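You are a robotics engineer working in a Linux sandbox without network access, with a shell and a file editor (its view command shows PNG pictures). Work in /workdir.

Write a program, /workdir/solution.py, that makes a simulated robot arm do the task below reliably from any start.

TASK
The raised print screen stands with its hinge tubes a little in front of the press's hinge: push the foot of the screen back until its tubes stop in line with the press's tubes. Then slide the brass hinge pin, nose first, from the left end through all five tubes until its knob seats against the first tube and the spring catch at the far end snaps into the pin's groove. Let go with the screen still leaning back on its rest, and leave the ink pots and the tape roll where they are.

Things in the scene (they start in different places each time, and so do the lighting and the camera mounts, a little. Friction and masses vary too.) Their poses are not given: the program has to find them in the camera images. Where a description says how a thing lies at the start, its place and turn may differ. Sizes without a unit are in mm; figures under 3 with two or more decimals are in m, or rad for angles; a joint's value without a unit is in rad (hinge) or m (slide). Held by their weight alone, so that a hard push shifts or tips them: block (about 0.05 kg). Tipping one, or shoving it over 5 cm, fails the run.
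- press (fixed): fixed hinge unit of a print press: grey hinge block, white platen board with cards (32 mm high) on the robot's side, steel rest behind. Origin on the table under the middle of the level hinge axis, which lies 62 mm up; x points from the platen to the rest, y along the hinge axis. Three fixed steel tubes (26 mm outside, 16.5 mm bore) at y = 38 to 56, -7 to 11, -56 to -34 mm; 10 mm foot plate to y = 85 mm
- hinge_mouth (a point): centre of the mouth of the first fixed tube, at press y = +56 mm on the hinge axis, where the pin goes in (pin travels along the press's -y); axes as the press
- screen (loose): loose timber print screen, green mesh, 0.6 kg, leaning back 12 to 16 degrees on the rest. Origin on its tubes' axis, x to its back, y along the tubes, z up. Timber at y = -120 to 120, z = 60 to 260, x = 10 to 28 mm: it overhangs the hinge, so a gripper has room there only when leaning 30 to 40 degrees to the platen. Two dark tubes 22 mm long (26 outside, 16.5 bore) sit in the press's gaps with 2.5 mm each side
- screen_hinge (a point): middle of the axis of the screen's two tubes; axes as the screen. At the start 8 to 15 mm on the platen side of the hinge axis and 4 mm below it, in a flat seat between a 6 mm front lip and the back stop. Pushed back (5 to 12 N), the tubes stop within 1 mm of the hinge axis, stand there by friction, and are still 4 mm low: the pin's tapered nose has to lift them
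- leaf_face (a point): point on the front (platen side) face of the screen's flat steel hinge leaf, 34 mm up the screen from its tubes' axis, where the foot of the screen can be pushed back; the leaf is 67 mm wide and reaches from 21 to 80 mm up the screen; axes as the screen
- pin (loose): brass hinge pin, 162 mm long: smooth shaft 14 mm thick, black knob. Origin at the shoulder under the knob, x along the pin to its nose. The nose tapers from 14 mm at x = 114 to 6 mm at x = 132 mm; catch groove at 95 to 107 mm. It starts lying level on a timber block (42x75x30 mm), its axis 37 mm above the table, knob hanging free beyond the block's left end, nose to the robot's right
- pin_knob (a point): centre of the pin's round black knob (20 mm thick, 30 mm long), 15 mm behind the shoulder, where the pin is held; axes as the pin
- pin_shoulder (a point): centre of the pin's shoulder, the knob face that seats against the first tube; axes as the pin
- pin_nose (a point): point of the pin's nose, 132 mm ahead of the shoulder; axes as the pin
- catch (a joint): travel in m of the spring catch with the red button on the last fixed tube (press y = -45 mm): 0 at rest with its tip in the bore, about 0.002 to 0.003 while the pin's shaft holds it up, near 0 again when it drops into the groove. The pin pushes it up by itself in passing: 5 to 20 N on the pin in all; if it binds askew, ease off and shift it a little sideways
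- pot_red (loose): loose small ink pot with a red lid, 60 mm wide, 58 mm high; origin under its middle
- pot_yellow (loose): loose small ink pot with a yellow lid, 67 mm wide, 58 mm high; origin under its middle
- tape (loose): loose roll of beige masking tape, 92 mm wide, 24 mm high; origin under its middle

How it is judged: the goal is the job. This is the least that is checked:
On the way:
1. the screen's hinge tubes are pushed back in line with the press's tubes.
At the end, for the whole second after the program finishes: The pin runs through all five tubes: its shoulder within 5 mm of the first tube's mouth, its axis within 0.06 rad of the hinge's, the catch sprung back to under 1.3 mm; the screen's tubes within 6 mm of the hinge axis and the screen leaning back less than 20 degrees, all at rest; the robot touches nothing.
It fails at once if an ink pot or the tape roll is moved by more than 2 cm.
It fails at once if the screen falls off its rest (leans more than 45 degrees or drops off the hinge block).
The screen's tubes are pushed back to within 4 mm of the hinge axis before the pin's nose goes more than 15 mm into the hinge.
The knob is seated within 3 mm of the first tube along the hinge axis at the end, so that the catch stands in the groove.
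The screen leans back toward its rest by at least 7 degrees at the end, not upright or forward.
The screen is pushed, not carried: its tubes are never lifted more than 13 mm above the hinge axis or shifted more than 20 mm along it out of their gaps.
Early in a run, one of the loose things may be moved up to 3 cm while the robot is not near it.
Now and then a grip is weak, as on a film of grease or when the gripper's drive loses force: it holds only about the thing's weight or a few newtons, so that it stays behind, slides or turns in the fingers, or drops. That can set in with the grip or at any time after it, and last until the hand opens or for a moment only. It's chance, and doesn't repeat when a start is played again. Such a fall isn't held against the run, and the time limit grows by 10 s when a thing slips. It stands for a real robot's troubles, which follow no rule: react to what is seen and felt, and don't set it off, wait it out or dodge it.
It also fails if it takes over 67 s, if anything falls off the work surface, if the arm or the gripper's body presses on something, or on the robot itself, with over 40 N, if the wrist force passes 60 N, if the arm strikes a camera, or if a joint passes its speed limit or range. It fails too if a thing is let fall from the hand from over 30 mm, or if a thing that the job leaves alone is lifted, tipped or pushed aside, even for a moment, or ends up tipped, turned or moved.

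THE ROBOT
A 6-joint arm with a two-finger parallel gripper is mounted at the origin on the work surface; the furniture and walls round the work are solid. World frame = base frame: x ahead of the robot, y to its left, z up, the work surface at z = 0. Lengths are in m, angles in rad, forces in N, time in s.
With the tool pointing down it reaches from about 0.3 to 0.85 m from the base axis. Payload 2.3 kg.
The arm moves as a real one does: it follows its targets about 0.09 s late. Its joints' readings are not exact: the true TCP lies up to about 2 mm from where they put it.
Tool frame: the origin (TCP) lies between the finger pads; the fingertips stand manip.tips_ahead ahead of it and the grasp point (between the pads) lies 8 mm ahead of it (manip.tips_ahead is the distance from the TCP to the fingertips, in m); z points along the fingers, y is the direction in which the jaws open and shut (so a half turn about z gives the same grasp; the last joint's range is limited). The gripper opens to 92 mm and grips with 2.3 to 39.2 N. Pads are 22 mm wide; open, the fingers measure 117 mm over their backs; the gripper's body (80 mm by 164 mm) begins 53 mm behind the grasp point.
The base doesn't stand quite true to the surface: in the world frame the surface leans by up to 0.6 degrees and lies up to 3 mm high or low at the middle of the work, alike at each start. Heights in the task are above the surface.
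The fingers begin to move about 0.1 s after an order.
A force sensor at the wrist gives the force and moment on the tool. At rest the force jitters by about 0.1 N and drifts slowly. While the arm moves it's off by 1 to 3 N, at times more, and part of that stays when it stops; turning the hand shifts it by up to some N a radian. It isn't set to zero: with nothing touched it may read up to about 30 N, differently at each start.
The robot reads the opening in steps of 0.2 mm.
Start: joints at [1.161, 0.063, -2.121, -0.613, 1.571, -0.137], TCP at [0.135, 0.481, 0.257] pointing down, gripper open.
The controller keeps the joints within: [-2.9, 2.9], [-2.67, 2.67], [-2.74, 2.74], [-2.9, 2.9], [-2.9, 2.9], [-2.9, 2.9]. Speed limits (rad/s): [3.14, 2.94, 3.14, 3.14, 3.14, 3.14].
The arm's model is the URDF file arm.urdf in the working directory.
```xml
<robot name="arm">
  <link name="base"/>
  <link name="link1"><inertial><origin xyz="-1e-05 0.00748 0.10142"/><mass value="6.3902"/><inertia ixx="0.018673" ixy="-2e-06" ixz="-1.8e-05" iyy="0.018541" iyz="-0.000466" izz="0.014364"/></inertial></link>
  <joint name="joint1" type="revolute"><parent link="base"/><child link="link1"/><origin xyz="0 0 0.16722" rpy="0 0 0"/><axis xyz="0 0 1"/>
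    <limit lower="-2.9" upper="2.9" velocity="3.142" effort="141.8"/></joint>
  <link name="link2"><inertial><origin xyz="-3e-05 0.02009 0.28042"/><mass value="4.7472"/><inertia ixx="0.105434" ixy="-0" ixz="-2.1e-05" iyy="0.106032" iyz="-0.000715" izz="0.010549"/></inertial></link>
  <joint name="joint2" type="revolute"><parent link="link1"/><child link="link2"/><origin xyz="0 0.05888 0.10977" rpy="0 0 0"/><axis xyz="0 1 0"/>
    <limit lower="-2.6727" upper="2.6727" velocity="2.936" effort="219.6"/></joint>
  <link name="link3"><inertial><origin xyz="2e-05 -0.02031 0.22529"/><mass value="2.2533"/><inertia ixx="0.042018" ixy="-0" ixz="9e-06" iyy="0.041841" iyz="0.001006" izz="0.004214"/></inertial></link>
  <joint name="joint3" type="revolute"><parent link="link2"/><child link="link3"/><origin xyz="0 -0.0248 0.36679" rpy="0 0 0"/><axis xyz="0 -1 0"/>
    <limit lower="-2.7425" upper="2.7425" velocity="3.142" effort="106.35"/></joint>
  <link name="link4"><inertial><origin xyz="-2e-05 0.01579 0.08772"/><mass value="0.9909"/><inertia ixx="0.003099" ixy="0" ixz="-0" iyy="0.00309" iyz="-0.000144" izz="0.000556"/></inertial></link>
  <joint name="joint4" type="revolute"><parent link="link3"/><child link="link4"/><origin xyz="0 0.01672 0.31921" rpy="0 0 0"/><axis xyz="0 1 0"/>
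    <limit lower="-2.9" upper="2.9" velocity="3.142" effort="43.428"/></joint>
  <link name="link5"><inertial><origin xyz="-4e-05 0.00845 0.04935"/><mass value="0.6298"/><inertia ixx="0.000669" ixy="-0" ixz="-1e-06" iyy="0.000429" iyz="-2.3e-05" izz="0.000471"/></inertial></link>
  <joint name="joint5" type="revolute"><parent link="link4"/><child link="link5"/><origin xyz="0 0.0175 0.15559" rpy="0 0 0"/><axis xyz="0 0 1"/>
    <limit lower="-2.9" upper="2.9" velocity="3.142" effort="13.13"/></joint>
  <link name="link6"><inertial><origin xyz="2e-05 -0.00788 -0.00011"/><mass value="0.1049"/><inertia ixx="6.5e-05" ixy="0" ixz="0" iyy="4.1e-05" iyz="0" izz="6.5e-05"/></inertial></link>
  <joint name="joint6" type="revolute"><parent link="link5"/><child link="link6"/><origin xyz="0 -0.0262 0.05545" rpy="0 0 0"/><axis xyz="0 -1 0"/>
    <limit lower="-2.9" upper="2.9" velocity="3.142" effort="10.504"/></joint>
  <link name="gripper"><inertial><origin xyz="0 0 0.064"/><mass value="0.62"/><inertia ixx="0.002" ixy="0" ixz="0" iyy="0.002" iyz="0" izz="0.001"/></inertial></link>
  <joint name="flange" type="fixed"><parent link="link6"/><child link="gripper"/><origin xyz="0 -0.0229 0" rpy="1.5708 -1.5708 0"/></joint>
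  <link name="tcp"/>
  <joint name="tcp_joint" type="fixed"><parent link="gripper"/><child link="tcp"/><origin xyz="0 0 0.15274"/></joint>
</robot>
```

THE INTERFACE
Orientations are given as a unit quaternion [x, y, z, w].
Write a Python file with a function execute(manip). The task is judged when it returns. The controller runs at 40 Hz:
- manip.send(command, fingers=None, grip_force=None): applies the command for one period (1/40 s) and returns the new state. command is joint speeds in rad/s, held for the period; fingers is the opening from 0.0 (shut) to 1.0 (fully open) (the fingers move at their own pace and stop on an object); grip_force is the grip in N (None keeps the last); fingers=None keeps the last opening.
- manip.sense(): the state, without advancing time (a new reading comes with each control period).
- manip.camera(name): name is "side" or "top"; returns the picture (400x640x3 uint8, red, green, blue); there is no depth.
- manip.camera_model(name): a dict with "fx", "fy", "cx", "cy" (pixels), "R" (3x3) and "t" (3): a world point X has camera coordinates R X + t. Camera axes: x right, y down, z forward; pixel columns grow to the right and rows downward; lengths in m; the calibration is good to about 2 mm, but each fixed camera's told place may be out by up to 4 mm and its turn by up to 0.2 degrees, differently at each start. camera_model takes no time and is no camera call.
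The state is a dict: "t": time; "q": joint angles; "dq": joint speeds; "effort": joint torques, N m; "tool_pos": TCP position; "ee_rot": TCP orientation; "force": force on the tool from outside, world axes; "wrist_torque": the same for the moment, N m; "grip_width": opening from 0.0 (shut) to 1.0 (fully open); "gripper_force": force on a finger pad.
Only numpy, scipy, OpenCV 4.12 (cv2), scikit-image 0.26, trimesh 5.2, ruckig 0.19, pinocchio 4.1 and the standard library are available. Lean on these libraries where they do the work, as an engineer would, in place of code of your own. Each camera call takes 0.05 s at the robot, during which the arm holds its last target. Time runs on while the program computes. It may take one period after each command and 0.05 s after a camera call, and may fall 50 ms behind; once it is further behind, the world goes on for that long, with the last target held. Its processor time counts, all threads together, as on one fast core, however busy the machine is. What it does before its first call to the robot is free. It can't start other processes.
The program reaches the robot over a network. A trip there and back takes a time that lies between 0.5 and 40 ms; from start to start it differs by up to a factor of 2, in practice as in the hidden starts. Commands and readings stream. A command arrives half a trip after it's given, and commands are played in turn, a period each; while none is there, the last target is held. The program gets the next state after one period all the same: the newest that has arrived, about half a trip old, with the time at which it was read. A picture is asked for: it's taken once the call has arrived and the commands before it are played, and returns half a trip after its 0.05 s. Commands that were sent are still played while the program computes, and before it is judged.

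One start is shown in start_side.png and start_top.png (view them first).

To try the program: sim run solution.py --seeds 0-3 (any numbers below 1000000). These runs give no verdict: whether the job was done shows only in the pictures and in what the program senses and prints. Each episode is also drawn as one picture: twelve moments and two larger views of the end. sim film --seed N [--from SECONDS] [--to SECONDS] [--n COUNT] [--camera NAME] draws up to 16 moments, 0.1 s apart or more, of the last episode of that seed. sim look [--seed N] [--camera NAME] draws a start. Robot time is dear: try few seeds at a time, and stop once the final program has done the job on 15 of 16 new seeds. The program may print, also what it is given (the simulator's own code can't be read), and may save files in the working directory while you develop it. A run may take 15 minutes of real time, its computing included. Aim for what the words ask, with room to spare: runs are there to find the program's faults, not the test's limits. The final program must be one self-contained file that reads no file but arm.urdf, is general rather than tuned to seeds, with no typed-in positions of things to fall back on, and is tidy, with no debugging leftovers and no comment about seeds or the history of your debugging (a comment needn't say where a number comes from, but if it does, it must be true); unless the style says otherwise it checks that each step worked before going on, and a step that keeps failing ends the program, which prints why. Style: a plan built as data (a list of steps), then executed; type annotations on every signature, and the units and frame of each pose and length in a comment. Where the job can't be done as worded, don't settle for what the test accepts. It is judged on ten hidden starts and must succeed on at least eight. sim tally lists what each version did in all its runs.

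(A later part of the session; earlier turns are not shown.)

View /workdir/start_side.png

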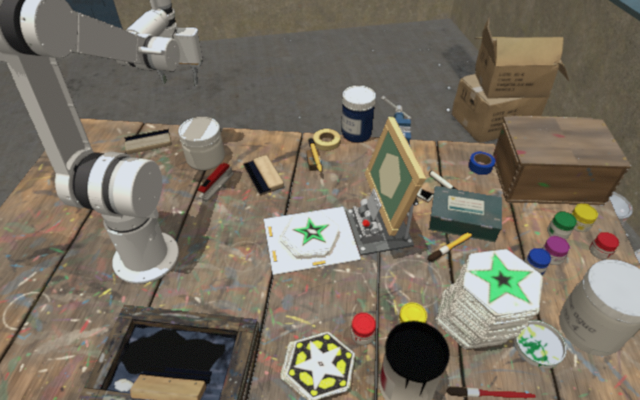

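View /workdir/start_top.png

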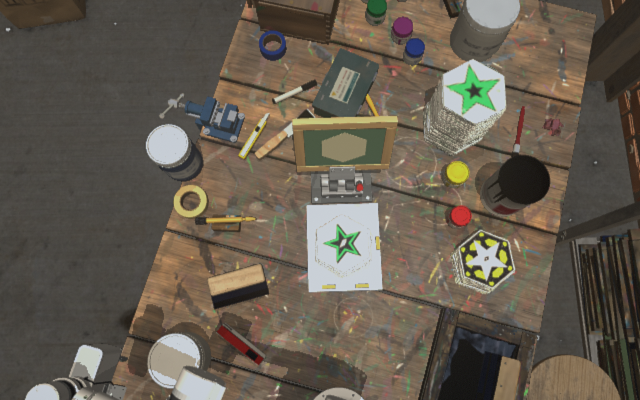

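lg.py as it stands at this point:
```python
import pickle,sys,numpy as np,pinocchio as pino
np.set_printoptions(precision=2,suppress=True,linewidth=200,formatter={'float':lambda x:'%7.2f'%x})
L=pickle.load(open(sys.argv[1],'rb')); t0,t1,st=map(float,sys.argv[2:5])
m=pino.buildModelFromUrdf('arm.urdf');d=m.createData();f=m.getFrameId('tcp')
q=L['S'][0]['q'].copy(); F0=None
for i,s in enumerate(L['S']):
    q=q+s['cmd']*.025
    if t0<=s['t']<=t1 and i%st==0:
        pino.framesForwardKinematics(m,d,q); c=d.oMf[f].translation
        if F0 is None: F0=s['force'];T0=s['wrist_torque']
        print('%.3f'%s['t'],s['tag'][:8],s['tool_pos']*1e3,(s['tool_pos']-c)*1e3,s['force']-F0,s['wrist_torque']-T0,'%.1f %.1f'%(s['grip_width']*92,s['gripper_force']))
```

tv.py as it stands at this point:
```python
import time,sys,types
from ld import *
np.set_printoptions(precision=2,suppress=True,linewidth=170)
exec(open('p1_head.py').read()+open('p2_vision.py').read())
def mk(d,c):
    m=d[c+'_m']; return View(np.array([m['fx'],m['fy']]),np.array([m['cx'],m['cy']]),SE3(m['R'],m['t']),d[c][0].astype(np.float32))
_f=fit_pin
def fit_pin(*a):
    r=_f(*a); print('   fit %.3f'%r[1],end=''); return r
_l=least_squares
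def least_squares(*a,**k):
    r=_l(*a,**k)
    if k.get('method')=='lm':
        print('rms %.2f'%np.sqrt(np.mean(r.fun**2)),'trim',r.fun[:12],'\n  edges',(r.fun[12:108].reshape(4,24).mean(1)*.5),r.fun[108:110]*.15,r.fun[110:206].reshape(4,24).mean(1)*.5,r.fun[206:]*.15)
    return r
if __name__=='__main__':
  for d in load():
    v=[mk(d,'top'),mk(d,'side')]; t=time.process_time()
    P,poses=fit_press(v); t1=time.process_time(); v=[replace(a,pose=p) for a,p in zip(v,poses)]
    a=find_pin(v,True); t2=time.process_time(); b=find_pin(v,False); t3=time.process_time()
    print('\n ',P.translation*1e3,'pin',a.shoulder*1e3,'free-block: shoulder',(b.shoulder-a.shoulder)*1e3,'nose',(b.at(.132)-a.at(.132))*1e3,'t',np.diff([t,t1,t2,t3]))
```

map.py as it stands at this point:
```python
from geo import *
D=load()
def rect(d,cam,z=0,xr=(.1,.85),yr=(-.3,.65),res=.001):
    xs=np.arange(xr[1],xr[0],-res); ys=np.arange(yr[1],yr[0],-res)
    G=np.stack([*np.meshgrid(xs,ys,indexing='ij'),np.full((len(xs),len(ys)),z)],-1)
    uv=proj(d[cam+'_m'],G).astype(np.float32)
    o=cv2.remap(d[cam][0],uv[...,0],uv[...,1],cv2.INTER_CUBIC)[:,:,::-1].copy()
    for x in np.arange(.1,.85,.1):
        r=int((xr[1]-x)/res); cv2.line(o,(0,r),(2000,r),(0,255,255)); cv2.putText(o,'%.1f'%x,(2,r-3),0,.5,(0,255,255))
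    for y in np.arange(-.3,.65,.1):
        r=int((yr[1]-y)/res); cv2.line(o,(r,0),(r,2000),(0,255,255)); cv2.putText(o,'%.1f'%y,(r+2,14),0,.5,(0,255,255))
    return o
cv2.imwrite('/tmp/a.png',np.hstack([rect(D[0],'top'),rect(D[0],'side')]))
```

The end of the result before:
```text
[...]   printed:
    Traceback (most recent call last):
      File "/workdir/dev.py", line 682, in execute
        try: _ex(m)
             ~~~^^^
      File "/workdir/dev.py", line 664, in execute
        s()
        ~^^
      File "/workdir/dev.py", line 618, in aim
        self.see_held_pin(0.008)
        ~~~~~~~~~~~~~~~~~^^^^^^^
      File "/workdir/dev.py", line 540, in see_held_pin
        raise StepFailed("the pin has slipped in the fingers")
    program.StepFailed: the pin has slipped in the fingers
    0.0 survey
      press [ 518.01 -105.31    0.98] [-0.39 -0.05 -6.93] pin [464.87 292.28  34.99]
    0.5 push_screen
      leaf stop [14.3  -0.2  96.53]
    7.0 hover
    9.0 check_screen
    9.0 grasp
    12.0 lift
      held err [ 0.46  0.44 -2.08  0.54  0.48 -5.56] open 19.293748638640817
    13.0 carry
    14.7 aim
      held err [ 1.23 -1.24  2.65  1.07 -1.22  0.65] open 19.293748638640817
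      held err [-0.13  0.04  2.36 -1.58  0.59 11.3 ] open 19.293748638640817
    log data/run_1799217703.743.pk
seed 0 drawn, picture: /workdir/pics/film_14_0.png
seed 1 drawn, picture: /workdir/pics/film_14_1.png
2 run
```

View /workdir/pics/film_14_0.png

```bash
cd /workdir; python3 lg.py data/run_1799217757.071.pk 3.4 6.2 3;python3 lg.py data/run_1799217757.071.pk 10.2 21.8 6; python3 lg.py data/run_1799217757.071.pk 24.5 32.4 4
cat > crops.py <<'E'
import sys,pickle
from tv import *
def views(L,i):
    return [View(np.array([L['M'][c]['fx'],L['M'][c]['fy']]),np.array([L['M'][c]['cx'],L['M'][c]['cy']]),SE3(L['M'][c]['R'],L['M'][c]['t']),L['I'][2*i+k][2].astype(np.float32)) for k,c in enumerate(('top','side'))]
if __name__=='__main__':
    L=pickle.load(open(sys.argv[1],'rb')); P,poses=fit_press(views(L,0)); rows=[]
    idx=[int(a) for a in sys.argv[2:]] or range(1,len(L['I'])//2)
    for i in idx:
        r=[]
        for v,w in zip(views(L,i),(170,100)):
            c=v.project(place(P,[0,.12,.06])).astype(int); r.append(cv2.resize(v.rgb[c[1]-50:c[1]+50,c[0]-w//2:c[0]+w//2,::-1],None,fx=3.5,fy=3.5,interpolation=cv2.INTER_CUBIC))
        r=np.clip(np.hstack(r),0,255).astype(np.uint8); cv2.putText(r,'%d %s %.1f'%(i,L['I'][2*i][3],L['I'][2*i][1]),(5,20),0,.7,(0,255,255),2); rows.append(r)
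    if len(rows)%2: rows.append(rows[0]*0)
    cv2.imwrite('/tmp/a.png',np.vstack([np.hstack(rows[i:i+2]) for i in range(0,len(rows),2)]))
E
python3 crops.py data/run_1799217757.071.pk
```

View /tmp/a.png

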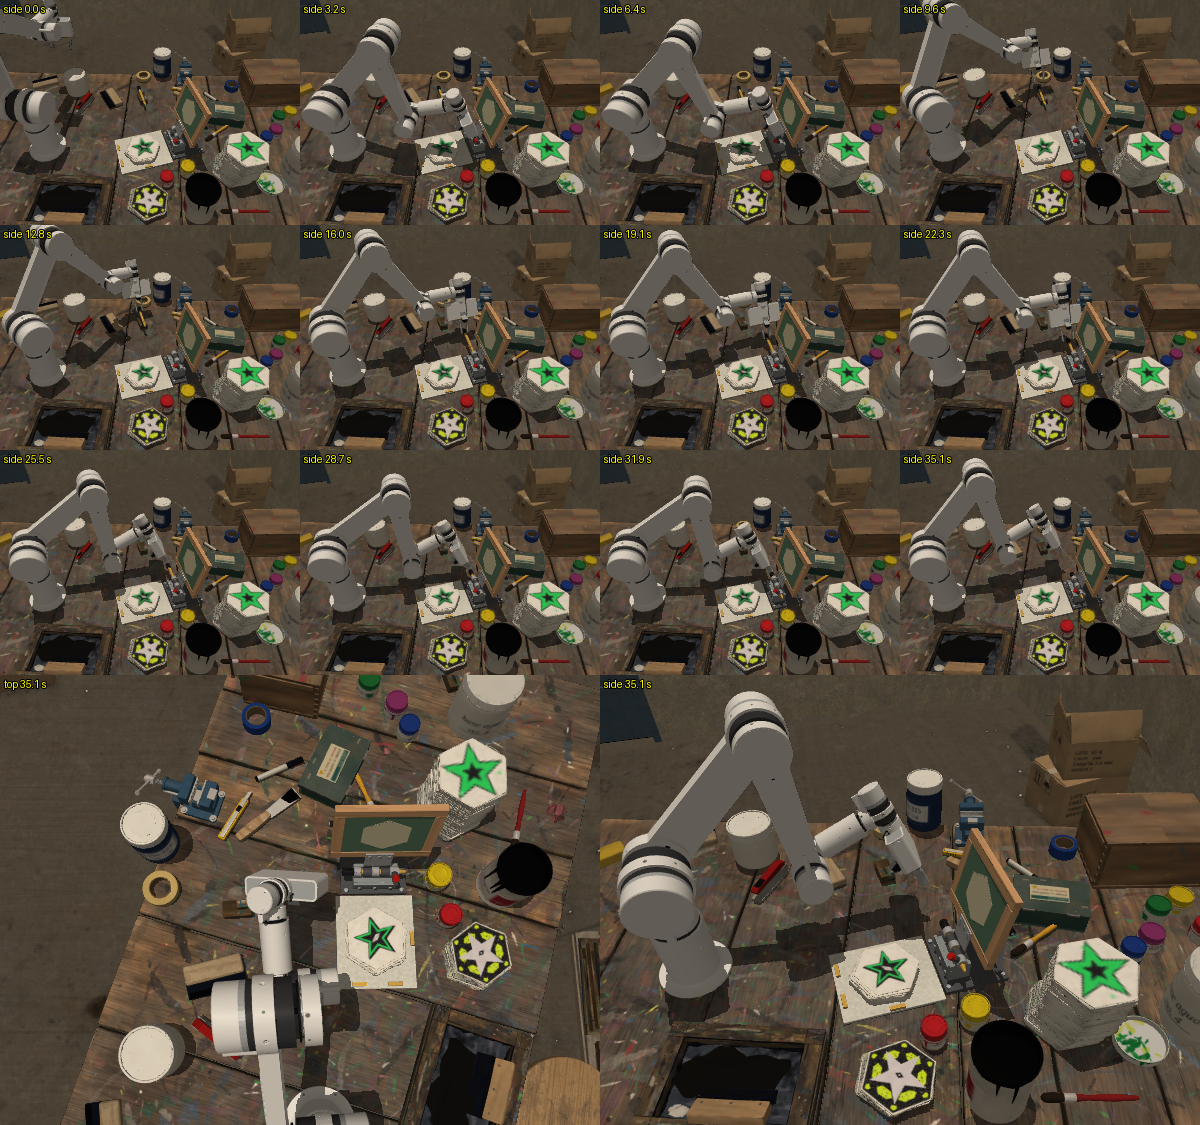

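```text
3.433 push_scr [ 581.83 -147.84  112.58] [   0.34    0.06    0.85] [   0.00    0.00    0.00] [   0.00    0.00    0.00] 0.5 0.0
3.508 push_scr [ 582.02 -147.93  113.33] [   0.53   -0.03    1.60] [   0.19    0.12   -0.68] [   0.03   -0.01   -0.00] 0.5 0.0
3.583 push_scr [ 582.03 -147.94  113.38] [   0.35   -0.05    1.65] [   0.03   -0.18   -0.37] [   0.02   -0.01   -0.01] 0.5 0.0
3.658 push_scr [ 582.03 -147.96  113.38] [  -0.39   -0.07    1.65] [  -0.04   -0.07   -0.58] [   0.04    0.01    0.01] 0.5 0.0
3.733 push_scr [ 582.36 -148.08  113.44] [  -0.96   -0.19    1.71] [  -0.08    0.03   -0.46] [   0.02   -0.00    0.01] 0.5 0.0
3.808 push_scr [ 583.28 -148.15  113.21] [  -0.94   -0.26    1.47] [   0.06   -0.18   -0.91] [   0.02    0.01    0.01] 0.5 0.0
3.883 push_scr [ 584.41 -148.17  112.95] [  -0.71   -0.29    1.21] [   0.29   -0.18   -0.51] [   0.04    0.01    0.01] 0.5 0.0
3.958 push_scr [ 585.38 -148.13  112.70] [  -0.64   -0.25    0.96] [   0.05    0.10   -0.50] [   0.03   -0.01   -0.00] 0.5 0.0
4.033 push_scr [ 586.22 -148.04  112.47] [  -0.70   -0.16    0.74] [  -0.38    0.20   -0.12] [   0.03   -0.01    0.01] 0.5 0.0
4.108 push_scr [ 587.06 -147.98  112.35] [  -0.76   -0.11    0.62] [   0.20    0.04   -0.28] [   0.02   -0.00   -0.01] 0.5 0.0
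4.183 push_scr [ 587.96 -147.96  112.33] [  -0.76   -0.09    0.59] [   0.14   -0.54   -0.56] [   0.03    0.00   -0.01] 0.5 0.0
4.258 push_scr [ 588.88 -147.95  112.32] [  -0.74   -0.09    0.58] [   0.34   -0.41   -0.19] [   0.02   -0.00    0.01] 0.5 0.0
4.333 push_scr [ 589.78 -147.95  112.30] [  -0.74   -0.09    0.57] [  -0.15   -0.05   -0.45] [   0.03   -0.00   -0.01] 0.5 0.0
4.408 push_scr [ 590.68 -147.94  112.28] [  -0.74   -0.08    0.54] [  -0.12    0.37   -0.34] [   0.01    0.01    0.00] 0.5 0.0
4.483 push_scr [ 591.57 -147.93  112.26] [  -0.75   -0.08    0.52] [  -0.02    0.18   -0.74] [   0.02    0.01    0.01] 0.5 0.0
4.558 push_scr [ 592.47 -147.93  112.25] [  -0.75   -0.07    0.51] [   0.40    0.47   -0.71] [   0.02   -0.00    0.01] 0.5 0.0
4.633 push_scr [ 593.37 -147.92  112.24] [  -0.75   -0.07    0.51] [   0.30    0.16   -0.48] [   0.02   -0.00    0.01] 0.5 0.0
4.708 push_scr [ 594.26 -147.92  112.24] [  -0.75   -0.08    0.50] [  -0.19   -0.36   -0.27] [   0.03    0.00    0.01] 0.5 0.0
4.783 push_scr [ 595.17 -147.92  112.24] [  -0.75   -0.08    0.50] [  -0.18   -0.26   -0.71] [   0.03    0.02   -0.01] 0.5 0.0
4.858 push_scr [ 596.07 -147.91  112.24] [  -0.75   -0.08    0.50] [   0.11   -0.31   -0.63] [   0.01    0.00   -0.01] 0.5 0.0
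4.933 push_scr [ 596.97 -147.91  112.24] [  -0.75   -0.08    0.49] [   0.34    0.40   -0.34] [   0.03    0.01   -0.01] 0.5 0.0
5.008 push_scr [ 597.86 -147.90  112.23] [  -0.75   -0.07    0.49] [   0.32   -0.32   -0.51] [   0.03    0.01    0.01] 0.5 0.0
5.083 push_scr [ 598.60 -147.95  112.09] [  -0.91   -0.12    0.35] [  -5.88    0.76    1.72] [   0.20    0.85    0.10] 0.5 3.2
5.158 push_scr [ 599.26 -148.01  112.08] [  -1.01   -0.18    0.33] [  -7.35    0.15    2.65] [   0.12    0.92    0.05] 0.5 3.7
5.233 push_scr [ 600.01 -148.07  112.15] [  -1.01   -0.25    0.41] [  -6.63   -0.00    3.45] [   0.11    0.93    0.04] 0.5 3.7
5.308 push_scr [ 600.79 -148.13  112.22] [  -1.00   -0.31    0.48] [  -6.72    0.01    2.98] [   0.10    0.92    0.03] 0.5 3.8
5.383 push_scr [ 601.57 -148.17  112.29] [  -0.96   -0.36    0.54] [  -6.89    0.49    3.74] [   0.09    0.93    0.03] 0.5 3.9
5.458 push_scr [ 602.34 -148.21  112.35] [  -0.92   -0.40    0.60] [  -7.43   -0.10    4.06] [   0.07    0.94    0.02] 0.5 4.0
5.533 push_scr [ 603.10 -148.24  112.40] [  -0.89   -0.43    0.66] [  -7.11    0.02    4.17] [   0.06    0.95    0.04] 0.5 4.1
5.608 push_scr [ 603.85 -148.27  112.46] [  -0.88   -0.46    0.71] [  -7.23    0.41    4.58] [   0.06    0.95    0.03] 0.5 4.1
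5.683 push_scr [ 604.60 -148.29  112.52] [  -0.85   -0.49    0.77] [  -7.09    0.39    5.07] [   0.06    0.95    0.01] 0.5 4.2
5.758 push_scr [ 605.35 -148.31  112.57] [  -0.83   -0.51    0.83] [  -7.38   -0.23    4.83] [   0.07    0.95    0.01] 0.5 4.3
5.833 push_scr [ 606.10 -148.33  112.63] [  -0.81   -0.53    0.88] [  -7.53   -0.08    4.77] [   0.06    0.95    0.01] 0.5 4.3
5.908 push_scr [ 606.85 -148.34  112.67] [  -0.77   -0.54    0.93] [  -7.61    0.08    5.18] [   0.07    0.95    0.03] 0.5 4.4
5.983 push_scr [ 607.59 -148.36  112.73] [  -0.75   -0.57    0.98] [  -7.69    0.16    5.54] [   0.06    0.97    0.04] 0.5 4.4
6.058 push_scr [ 608.28 -148.39  112.74] [  -0.77   -0.60    0.99] [ -11.52    0.86    6.97] [   0.18    1.52    0.07] 0.5 6.5
6.133 push_scr [ 608.59 -148.43  112.60] [   0.07   -0.01   -0.03] [ -21.26    2.56   12.64] [   0.48    2.77    0.19] 0.5 11.7
10.283 grasp [ 517.87  276.43   51.51] [   0.16    0.42    0.65] [   0.00    0.00    0.00] [   0.00    0.00    0.00] 44.1 0.0
10.433 grasp [ 518.17  276.44   52.21] [   0.46    0.44    1.72] [   0.16   -0.04   -0.09] [   0.02   -0.01   -0.00] 44.1 0.0
10.583 grasp [ 518.50  276.48   51.79] [   0.78    0.47    2.79] [   0.06   -0.01    0.33] [   0.01   -0.01   -0.01] 44.1 0.0
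10.733 grasp [ 518.14  276.24   49.19] [   0.42    0.23    1.70] [   0.31   -0.27   -0.01] [   0.01   -0.01   -0.02] 44.1 0.0
10.883 grasp [ 517.94  276.12   47.28] [   0.22    0.12    0.41] [   0.00    0.09    0.44] [   0.01    0.01   -0.02] 44.1 0.0
11.033 grasp [ 517.92  276.11   47.07] [   0.20    0.10    0.21] [   0.01    0.06    0.22] [  -0.00    0.00   -0.01] 32.9 0.0
11.183 grasp [ 517.93  276.10   47.08] [   0.22    0.10    0.21] [   0.26    0.22   -0.05] [   0.01   -0.03    0.02] 19.3 38.9
11.333 grasp [ 517.93  276.11   47.08] [   0.21    0.10    0.22] [   0.14    0.18    0.02] [   0.03   -0.03    0.01] 19.3 38.9
11.483 lift [ 517.97  276.14   47.27] [   0.26    0.13   -1.81] [  -0.11    0.21   -1.47] [   0.12    0.00   -0.02] 19.3 38.9
11.633 lift [ 517.69  275.97   51.49] [  -0.03   -0.03   -4.21] [  -0.16   -0.49   -0.07] [   0.15   -0.01   -0.01] 19.3 38.9
11.783 lift [ 518.24  276.30   59.31] [   0.53    0.29    0.46] [   0.48   -0.57   -0.52] [   0.14    0.01    0.00] 19.3 38.9
11.933 lift [ 518.12  276.23   60.38] [   0.41    0.22    1.52] [   0.69   -0.22   -0.95] [   0.13   -0.00    0.01] 19.3 38.9
12.083 lift [ 517.73  276.00   59.28] [   0.01   -0.01    0.42] [   0.24    0.07   -1.12] [   0.14   -0.01   -0.01] 19.3 38.9
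12.333 carry [ 517.65  275.96   59.07] [  -0.06   -0.05   -2.07] [   0.39    0.46   -0.78] [   0.16   -0.00   -0.00] 19.3 38.9
12.483 carry [ 517.11  275.64   62.87] [  -0.61   -0.37   -5.52] [  -0.52    0.90   -0.99] [   0.16    0.00   -0.02] 19.3 38.9
12.633 carry [ 518.39  276.38   72.52] [   0.68    0.38   -0.18] [  -0.48    0.66   -0.03] [   0.12   -0.02   -0.01] 19.3 38.9
12.783 carry [ 518.70  276.55   74.92] [   0.57    1.36    2.11] [  -0.27    0.34   -0.84] [   0.16    0.01   -0.01] 19.3 38.9
12.933 carry [ 520.39  273.06   74.03] [  -2.59    7.44    1.21] [  -0.12    0.45   -1.22] [   0.19    0.02   -0.03] 19.3 38.9
13.083 carry [ 528.44  256.66   73.67] [  -6.62   14.83    0.85] [   1.44    0.82   -0.55] [   0.20    0.01   -0.01] 19.3 38.9
13.233 carry [ 543.33  226.00   73.43] [  -9.75   19.69    0.61] [   0.01    0.89   -1.84] [   0.18    0.01   -0.02] 19.3 38.9
13.383 carry [ 562.79  186.92   73.35] [ -10.57   20.57    0.53] [   0.64    0.09   -1.75] [   0.15   -0.02   -0.02] 19.3 38.9
13.533 carry [ 581.81  147.18   72.56] [  -9.58   16.35   -0.26] [  -0.53    2.22   -2.36] [   0.12   -0.02   -0.00] 19.3 38.9
13.683 carry [ 596.62  115.77   71.54] [  -6.84    8.72   -1.28] [   1.40   -0.03   -0.90] [   0.13   -0.04   -0.01] 19.3 38.9
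13.833 carry [ 606.02   99.26   72.04] [  -2.30    1.79   -0.78] [  -0.70   -1.07   -0.96] [   0.10   -0.04   -0.01] 19.3 38.9
13.983 aim [ 608.63   96.40   72.91] [  -0.10   -0.26    0.09] [  -0.19    0.42   -0.37] [   0.16   -0.00    0.00] 19.3 38.9
14.133 aim [ 608.67   96.41   72.95] [  -0.05   -0.26    0.13] [   0.02    0.34   -1.02] [   0.16   -0.01   -0.01] 19.3 38.9
14.442 aim [ 609.12   96.64   73.39] [   0.57    2.49    0.56] [  -0.06    0.43   -1.65] [   0.16    0.01   -0.03] 19.3 38.9
14.592 aim [ 609.83   91.82   74.35] [   1.99    7.95    1.44] [   0.52    1.03   -1.07] [   0.19   -0.01    0.00] 19.3 38.9
14.742 aim [ 607.47   78.23   73.20] [   0.44    6.25    0.21] [  -0.33   -0.38   -1.24] [   0.15    0.01   -0.02] 19.3 38.9
14.892 aim [ 606.47   67.92   72.96] [  -0.21    1.00   -0.06] [  -0.34   -0.75   -1.26] [   0.10    0.00   -0.01] 19.3 38.9
15.042 aim [ 606.81   66.29   73.39] [   0.14   -0.51    0.37] [  -0.16    0.16   -1.15] [   0.14    0.01   -0.01] 19.3 38.9
15.192 aim [ 606.82   66.30   73.41] [   0.15   -0.50    0.38] [   0.13    0.48   -1.01] [   0.15    0.01   -0.00] 19.3 38.9
15.342 aim [ 606.83   66.30   73.41] [   0.16   -0.49    0.39] [  -0.12    0.26   -1.02] [   0.16    0.02    0.00] 19.3 38.9
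15.492 aim [ 606.80   66.49   73.40] [   0.13   -0.31    0.38] [  -0.05    0.19   -1.01] [   0.15    0.01   -0.01] 19.3 38.9
15.750 thread [ 606.77   66.78   73.41] [   0.10   -0.02    0.39] [   0.23    0.05   -1.16] [   0.15    0.00   -0.02] 19.3 38.9
15.900 thread [ 606.77   66.81   73.40] [   0.10    0.08    0.38] [   0.20    0.14   -1.05] [   0.14    0.00   -0.01] 19.3 38.9
16.050 thread [ 606.99   66.82   73.65] [   0.32    1.20    0.62] [  -0.01   -0.05   -1.05] [   0.14    0.01   -0.02] 19.3 38.9
16.200 thread [ 607.51   66.24   74.13] [   0.83    1.82    1.09] [   0.07   -0.07   -1.41] [   0.15    0.02   -0.02] 19.3 38.9
16.350 thread [ 607.55   64.50   74.15] [   0.86    1.27    1.11] [   0.18    0.00   -0.91] [   0.14    0.01   -0.02] 19.3 38.9
16.500 thread [ 607.14   62.87   73.85] [   0.45    0.85    0.80] [   0.14    0.32   -1.03] [   0.16   -0.00   -0.01] 19.3 38.9
16.650 thread [ 607.13   61.55   73.88] [   0.44    0.73    0.82] [   0.04    0.23   -0.86] [   0.16   -0.00   -0.02] 19.3 38.9
16.800 thread [ 607.10   60.31   73.88] [   0.40    0.68    0.80] [   0.30    0.39   -0.77] [   0.15   -0.01   -0.00] 19.3 38.9
16.950 thread [ 607.00   59.09   73.65] [   0.29    0.66    0.57] [   0.23   -0.04   -0.98] [   0.15    0.00   -0.01] 19.3 38.9
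17.100 thread [ 606.96   57.87   73.56] [   0.26    0.65    0.48] [   0.42    0.46   -0.59] [   0.16    0.02   -0.01] 19.3 38.9
17.250 thread [ 606.94   56.80   73.54] [   0.23    0.37    0.45] [  -0.33    0.30   -0.85] [   0.16   -0.01    0.01] 19.3 38.9
17.400 thread [ 607.04   55.65   73.65] [   0.33    1.37    0.54] [  -0.32    0.21   -0.95] [   0.16   -0.01   -0.01] 19.3 38.9
17.550 thread [ 606.95   53.15   73.57] [   0.22    1.26    0.44] [   0.18    0.64   -1.69] [   0.14    0.00   -0.02] 19.3 38.9
17.700 thread [ 606.95   50.69   73.56] [   0.22    1.21    0.42] [  -0.46    0.21   -1.06] [   0.15   -0.01   -0.00] 19.3 38.9
17.850 thread [ 606.99   48.31   73.61] [   0.24    1.23    0.45] [   0.21    0.70   -1.38] [   0.16    0.01   -0.01] 19.3 38.9
18.000 thread [ 606.99   45.93   73.62] [   0.23    1.25    0.45] [  -0.15    0.72   -1.00] [   0.16    0.01   -0.02] 19.3 38.9
18.150 thread [ 607.00   43.54   73.64] [   0.24    1.25    0.45] [  -0.19    0.18   -1.09] [   0.14   -0.00   -0.01] 19.3 38.9
18.300 thread [ 607.01   41.14   73.66] [   0.24    1.25    0.45] [   0.68    0.07   -0.82] [   0.14    0.01   -0.00] 19.3 38.9
18.450 thread [ 607.02   38.74   73.67] [   0.24    1.25    0.45] [  -0.35    0.16   -0.91] [   0.14    0.01   -0.02] 19.3 38.9
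18.600 thread [ 607.03   36.34   73.69] [   0.24    1.25    0.45] [  -0.59    0.67   -0.75] [   0.15   -0.00   -0.02] 19.3 38.9
18.750 thread [ 607.04   33.94   73.70] [   0.24    1.25    0.45] [   0.11    0.08   -0.69] [   0.16    0.01   -0.01] 19.3 38.9
18.900 thread [ 607.03   31.57   73.69] [   0.22    1.29    0.42] [   0.28    0.42   -1.27] [   0.21   -0.00    0.00] 19.3 38.9
19.050 thread [ 607.02   29.22   73.67] [   0.21    1.33    0.38] [   0.31    0.23   -1.29] [   0.30   -0.04    0.02] 19.3 38.9
19.200 thread [ 606.98   26.99   73.62] [   0.15    1.50    0.31] [  -0.48    1.81   -0.96] [   0.53    0.04   -0.07] 19.3 38.9
19.350 thread [ 607.00   24.75   73.64] [   0.17    1.67    0.32] [  -0.29    3.32   -1.88] [   0.79    0.05   -0.07] 19.3 38.9
19.500 thread [ 607.05   22.51   73.69] [   0.21    1.82    0.35] [  -0.29    3.93   -1.28] [   0.84    0.05   -0.08] 19.3 38.9
19.650 thread [ 607.07   19.52   73.77] [   0.22    1.23    0.42] [  -0.21    3.24   -1.07] [   0.70    0.06   -0.08] 19.3 38.9
19.800 thread [ 607.11   17.14   73.82] [   0.25    1.25    0.45] [  -0.52    3.27   -1.22] [   0.70    0.05   -0.08] 19.3 38.9
19.950 thread [ 607.11   14.75   73.84] [   0.24    1.26    0.45] [  -0.37    2.35   -1.02] [   0.72    0.06   -0.06] 19.3 38.9
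20.100 thread [ 607.12   12.39   73.85] [   0.25    1.30    0.44] [  -0.01    2.64   -1.27] [   0.73    0.05   -0.07] 19.3 38.9
20.250 thread [ 607.14   10.00   73.88] [   0.25    1.31    0.46] [  -0.28    3.15   -1.25] [   0.76    0.03   -0.06] 19.3 38.9
20.400 thread [ 607.15    7.58   73.90] [   0.25    1.29    0.46] [  -0.25    3.14   -1.05] [   0.76    0.02   -0.04] 19.3 38.9
20.550 thread [ 607.16    5.14   73.92] [   0.25    1.25    0.47] [  -0.15    2.95   -1.34] [   0.75    0.03   -0.04] 19.3 38.9
20.700 thread [ 607.17    2.73   73.94] [   0.25    1.24    0.48] [   0.37    3.29   -1.69] [   0.80   -0.01   -0.03] 19.3 38.9
20.850 thread [ 607.10    0.47   73.84] [   0.17    1.38    0.36] [   0.02    4.07   -1.29] [   0.99    0.01   -0.01] 19.3 38.9
21.000 thread [ 607.10   -2.04   73.84] [   0.17    1.27    0.34] [  -0.32    3.05   -1.69] [   0.80   -0.01    0.03] 19.3 38.9
21.150 thread [ 607.13   -4.42   73.90] [   0.19    0.17    0.40] [   0.61    3.31   -1.80] [   0.78   -0.03    0.05] 19.3 38.9
21.300 thread [ 607.09   -4.85   73.87] [   0.16   -0.25    0.36] [   0.36    3.17   -1.84] [   0.73   -0.02    0.06] 19.3 38.9
21.558 release [ 607.19   -5.27   74.19] [   0.25   -0.68    0.68] [  -0.26    0.31    0.16] [  -0.01    0.01   -0.01] 22.1 0.0
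21.708 release [ 607.25   -5.19   74.21] [   0.31   -0.59    0.70] [   0.03    0.25   -0.21] [   0.00    0.01   -0.01] 39.6 0.0
24.508 drive_ho [ 596.09   37.19   78.01] [  -2.83    4.29   -0.09] [   0.00    0.00    0.00] [   0.00    0.00    0.00] 0.5 0.0
24.608 drive_ho [ 598.03   32.89   75.47] [  -2.22    3.20   -0.95] [   1.87    1.50    0.40] [  -0.00    0.04    0.03] 0.5 0.0
24.708 drive_ho [ 599.48   29.98   74.13] [  -1.49    2.01   -1.43] [   0.00    1.28   -0.71] [  -0.02    0.04    0.04] 0.5 0.0
24.808 drive_ho [ 600.35   28.44   74.04] [  -0.85    0.98   -1.26] [  -0.05    1.94   -0.60] [  -0.03    0.05    0.05] 0.5 0.0
24.908 drive_ho [ 600.95   27.93   75.03] [  -0.26    0.50   -0.26] [   0.44    1.92   -0.63] [  -0.02    0.06    0.04] 0.5 0.0
25.008 drive_ho [ 601.12   27.82   75.49] [  -0.09    0.39    0.20] [   0.42    1.46   -0.41] [  -0.03    0.07    0.02] 0.5 0.0
25.108 drive_ho [ 601.20   27.72   75.76] [  -0.00    0.28    0.46] [   0.75    1.62   -0.93] [  -0.02    0.06    0.05] 0.5 0.0
25.208 drive_ho [ 601.34   27.53   75.92] [   0.14    0.72    0.61] [   1.04    1.62   -0.15] [  -0.01    0.08    0.05] 0.5 0.0
25.308 drive_ho [ 601.52   26.60   76.27] [   0.31    1.28    0.96] [   0.83    1.51   -0.15] [  -0.01    0.07    0.03] 0.5 0.0
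25.408 drive_ho [ 601.80   24.99   76.73] [   0.58    1.26    1.40] [   0.67    2.35   -0.64] [  -0.02    0.07    0.05] 0.5 0.0
25.508 drive_ho [ 601.97   23.27   76.86] [   0.75    1.15    1.53] [   1.27    1.14   -0.43] [  -0.01    0.06    0.03] 0.5 0.0
25.608 drive_ho [ 602.01   21.65   76.62] [   0.78    1.13    1.27] [   1.17    1.32   -0.68] [  -0.02    0.07    0.04] 0.5 0.0
25.708 drive_ho [ 602.12   20.56   76.40] [   0.88    1.64    1.05] [   0.43    4.63    0.08] [   0.44    0.01    0.27] 0.5 1.5
25.808 drive_ho [ 601.95   19.15   76.33] [   0.70    1.83    0.97] [   0.89    4.38    0.18] [   0.39    0.02    0.25] 0.5 1.4
25.908 drive_ho [ 601.72   17.51   76.15] [   0.47    1.79    0.77] [   1.14    5.30    0.56] [   0.49   -0.05    0.35] 0.5 1.8
26.008 drive_ho [ 601.67   15.82   76.15] [   0.41    1.70    0.76] [   0.93    5.24    0.72] [   0.53   -0.08    0.37] 0.5 1.9
26.108 drive_ho [ 601.64   14.14   76.13] [   0.38    1.61    0.73] [   1.79    5.41    1.27] [   0.55   -0.11    0.39] 0.5 2.1
26.208 drive_ho [ 601.62   12.46   76.11] [   0.35    1.54    0.71] [   1.31    5.79    0.59] [   0.60   -0.12    0.45] 0.5 2.2
26.308 drive_ho [ 601.59   10.80   76.10] [   0.32    1.48    0.68] [   1.58    6.26    0.69] [   0.61   -0.15    0.45] 0.5 2.3
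26.408 drive_ho [ 601.58    9.16   76.10] [   0.30    1.44    0.67] [   1.84    6.19    1.16] [   0.62   -0.18    0.48] 0.5 2.4
26.508 drive_ho [ 601.58    7.54   76.11] [   0.30    1.42    0.67] [   1.77    7.02    1.58] [   0.67   -0.20    0.50] 0.5 2.6
26.608 drive_ho [ 601.64    5.97   76.21] [   0.34    1.45    0.76] [   1.56    7.29    2.52] [   0.66   -0.26    0.52] 0.5 2.7
26.708 drive_ho [ 601.75    4.53   76.38] [   0.45    1.58    0.92] [   1.53    7.95    2.33] [   0.77   -0.29    0.59] 0.5 3.2
26.808 drive_ho [ 601.87    3.38   76.50] [   0.57    1.96    1.03] [   1.30    9.48    2.77] [   1.04   -0.33    0.72] 0.5 4.0
26.908 drive_ho [ 601.87    1.84   76.54] [   0.56    1.92    1.05] [   1.50    8.41    2.36] [   0.71   -0.32    0.57] 0.5 3.0
27.008 drive_ho [ 601.85    0.03   76.58] [   0.53    1.68    1.09] [   1.52    7.21    3.07] [   0.70   -0.31    0.57] 0.5 3.0
27.108 drive_ho [ 601.85   -1.60   76.59] [   0.53    1.64    1.09] [   2.30    8.03    2.62] [   0.69   -0.32    0.57] 0.5 3.0
27.208 drive_ho [ 601.85   -3.21   76.61] [   0.53    1.62    1.09] [   1.21    7.53    2.87] [   0.71   -0.34    0.56] 0.5 3.0
27.308 drive_ho [ 601.86   -4.80   76.62] [   0.53    1.61    1.10] [   2.01    7.75    2.26] [   0.69   -0.33    0.57] 0.5 3.0
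27.408 drive_ho [ 601.87   -6.38   76.64] [   0.53    1.59    1.10] [   1.61    7.34    3.02] [   0.68   -0.34    0.55] 0.5 3.0
27.508 drive_ho [ 601.88   -7.97   76.65] [   0.54    1.59    1.11] [   2.44    8.11    3.52] [   0.68   -0.36    0.57] 0.5 2.9
27.608 drive_ho [ 601.88   -9.59   76.66] [   0.53    1.55    1.10] [   1.77    7.42    3.14] [   0.64   -0.34    0.55] 0.5 2.8
27.708 drive_ho [ 601.87  -11.26   76.66] [   0.51    1.47    1.09] [   1.41    7.26    3.08] [   0.59   -0.34    0.54] 0.5 2.7
27.808 drive_ho [ 601.86  -12.91   76.66] [   0.50    1.41    1.08] [   2.28    7.12    2.98] [   0.57   -0.33    0.53] 0.5 2.6
27.908 drive_ho [ 601.84  -14.56   76.62] [   0.47    1.36    1.03] [   2.39    6.03    2.41] [   0.55   -0.33    0.51] 0.5 2.5
28.008 drive_ho [ 601.86  -16.09   76.64] [   0.49    1.44    1.04] [   1.67    7.26    2.82] [   0.66   -0.30    0.54] 0.5 2.9
28.108 drive_ho [ 601.89  -17.40   76.67] [   0.51    1.69    1.06] [   1.04    8.62    3.13] [   0.82   -0.26    0.60] 0.5 3.5
28.208 drive_ho [ 601.90  -18.55   76.62] [   0.51    2.02    0.99] [   0.33   10.83    3.70] [   1.04   -0.19    0.67] 0.5 4.3
28.308 drive_ho [ 601.90  -19.80   76.63] [   0.51    2.19    1.00] [   0.32   10.61    3.64] [   1.12   -0.20    0.70] 0.5 4.4
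28.408 drive_ho [ 601.91  -21.07   76.64] [   0.52    2.31    1.00] [   0.30   10.50    4.10] [   1.14   -0.20    0.70] 0.5 4.6
28.508 drive_ho [ 601.91  -22.39   76.65] [   0.51    2.39    0.99] [   0.12   10.66    3.74] [   1.16   -0.20    0.74] 0.5 4.6
28.608 drive_ho [ 601.90  -23.78   76.65] [   0.50    2.41    0.99] [   0.46   10.81    3.39] [   1.15   -0.19    0.72] 0.5 4.7
28.708 drive_ho [ 601.89  -25.16   76.66] [   0.48    2.41    0.99] [   0.48   11.32    3.83] [   1.17   -0.21    0.73] 0.5 4.7
28.808 drive_ho [ 601.87  -26.58   76.66] [   0.45    2.38    0.98] [   0.48   10.66    4.24] [   1.11   -0.21    0.72] 0.5 4.6
28.908 drive_ho [ 601.79  -28.25   76.65] [   0.37    2.15    0.96] [   0.35    9.01    3.58] [   0.86   -0.20    0.60] 0.5 3.7
29.008 drive_ho [ 601.68  -29.98   76.48] [   0.26    1.90    0.78] [   1.28    7.17    2.85] [   0.67   -0.14    0.49] 0.5 3.1
29.108 drive_ho [ 601.74  -30.92   76.43] [   0.31    2.37    0.72] [   0.75   11.54    3.74] [   1.25   -0.17    0.78] 0.5 4.8
29.208 drive_ho [ 601.69  -32.32   76.44] [   0.25    2.38    0.72] [   1.05   10.02    3.30] [   1.11   -0.24    0.75] 0.5 4.4
29.308 drive_ho [ 601.67  -33.75   76.46] [   0.23    2.39    0.73] [   0.71   10.65    3.80] [   1.13   -0.29    0.79] 0.5 4.5
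29.408 drive_ho [ 601.65  -35.12   76.47] [   0.20    2.43    0.74] [   1.37   10.42    4.23] [   1.16   -0.36    0.81] 0.5 4.6
29.508 drive_ho [ 601.62  -36.49   76.49] [   0.17    2.45    0.75] [   1.87   11.43    3.25] [   1.16   -0.45    0.85] 0.5 4.6
29.608 drive_ho [ 601.53  -38.17   76.51] [   0.07    2.18    0.76] [   2.94    9.46    2.08] [   0.86   -0.56    0.78] 0.5 3.4
29.708 drive_ho [ 601.34  -40.14   76.33] [  -0.12    1.43    0.57] [   3.22    6.87    1.22] [   0.63   -0.46    0.61] 0.5 2.5
29.808 drive_ho [ 601.11  -41.73   75.99] [  -0.36    0.37    0.22] [   2.38    6.25    1.41] [   0.48   -0.32    0.49] 0.5 2.0
29.908 drive_ho [ 601.07  -42.37   75.92] [  -0.40    0.43    0.15] [   2.83    5.96    0.94] [   0.47   -0.34    0.48] 0.5 2.0
30.008 drive_ho [ 601.15  -43.01   75.94] [  -0.32    0.49    0.16] [   2.28    5.58    0.87] [   0.47   -0.26    0.45] 0.5 1.9
30.108 drive_ho [ 601.31  -43.23   75.90] [  -0.16    0.97    0.12] [   0.34    8.38    1.86] [   0.92   -0.06    0.54] 0.5 3.5
30.208 drive_ho [ 601.38  -43.31   75.90] [  -0.10    1.54    0.11] [   0.08   10.36    2.39] [   1.21   -0.04    0.68] 0.5 4.4
30.308 drive_ho [ 601.43  -43.38   75.90] [  -0.05    2.06    0.11] [  -0.55   12.57    3.05] [   1.46    0.06    0.79] 0.5 5.4
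30.408 drive_ho [ 601.48  -43.44   75.89] [  -0.00    2.55    0.09] [  -1.24   14.26    3.45] [   1.73    0.14    0.85] 0.5 6.3
30.508 drive_ho [ 601.52  -43.49   75.88] [   0.04    3.01    0.08] [  -2.29   16.03    3.81] [   1.96    0.23    0.92] 0.5 7.2
30.608 drive_ho [ 601.56  -43.54   75.87] [   0.08    3.43    0.07] [  -2.97   17.53    4.56] [   2.18    0.31    0.98] 0.5 8.0
30.708 drive_ho [ 601.60  -43.58   75.87] [   0.11    3.83    0.06] [  -3.70   19.13    4.81] [   2.38    0.37    1.04] 0.5 8.7
30.808 drive_ho [ 601.63  -43.62   75.86] [   0.14    4.18    0.05] [  -4.49   20.45    5.67] [   2.56    0.46    1.10] 0.5 9.3
30.908 drive_ho [ 601.66  -43.66   75.85] [   0.17    4.50    0.04] [  -4.97   21.57    5.96] [   2.74    0.51    1.17] 0.5 9.9
31.008 drive_ho [ 601.69  -43.69   75.85] [   0.20    4.81    0.03] [  -5.11   22.76    6.09] [   2.88    0.56    1.22] 0.5 10.5
31.108 drive_ho [ 601.72  -43.72   75.84] [   0.23    5.08    0.03] [  -5.80   23.62    6.49] [   3.02    0.62    1.26] 0.5 11.0
31.208 drive_ho [ 601.74  -43.74   75.84] [   0.25    5.34    0.02] [  -6.24   24.64    6.85] [   3.15    0.66    1.30] 0.5 11.5
31.308 drive_ho [ 601.76  -43.77   75.84] [   0.27    5.56    0.02] [  -6.48   25.71    7.20] [   3.27    0.74    1.32] 0.5 11.9
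31.408 drive_ho [ 601.78  -43.78   75.83] [   0.29    5.78    0.01] [  -6.95   26.41    7.62] [   3.39    0.74    1.36] 0.5 12.3
31.508 drive_ho [ 601.80  -43.81   75.83] [   0.31    5.98    0.01] [  -7.12   27.17    7.75] [   3.50    0.76    1.42] 0.5 12.6
31.608 drive_ho [ 601.82  -43.82   75.83] [   0.33    6.16    0.01] [  -7.39   27.97    7.93] [   3.59    0.82    1.43] 0.5 13.0
31.708 drive_ho [ 601.84  -43.84   75.83] [   0.34    6.33    0.01] [  -7.73   28.28    7.76] [   3.66    0.84    1.47] 0.5 13.3
31.808 drive_ho [ 601.86  -43.85   75.83] [   0.36    6.49    0.00] [  -7.96   29.09    8.45] [   3.74    0.86    1.48] 0.5 13.6
31.908 drive_ho [ 601.87  -43.87   75.83] [   0.37    6.65    0.00] [  -7.86   29.16    8.09] [   3.82    0.88    1.52] 0.5 13.8
32.008 drive_ho [ 601.90  -43.81   75.83] [   0.03    0.05    0.01] [  -8.04   24.33    7.28] [   3.11    0.91    1.17] 0.5 11.4
32.108 drive_ho [ 601.94  -43.43   75.90] [   0.07   -0.93    0.09] [  -1.53    8.35    1.66] [   0.88    0.30    0.37] 0.5 3.3
32.208 drive_ho [ 601.89  -43.13   76.01] [   0.03   -4.77    0.23] [   1.14    1.56   -0.57] [   0.00    0.08    0.06] 0.5 0.1
32.308 drive_ho [ 601.89  -39.55   75.70] [   0.05   -6.40   -0.04] [   2.03    0.54   -1.73] [  -0.04    0.07    0.04] 0.5 0.0
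rms 0.48 trim [-0.29 -0.42  1.37  0.39 -0.91  0.09 -0.61  0.08 -0.55  0.97 -1.12  0.42] 
  edges [-0.15 -0.05 -0.13 -0.01] [-0.04  0.1 ] [ 0.08 -0.02  0.17 -0.03] [ 0.01 -0.15]
```

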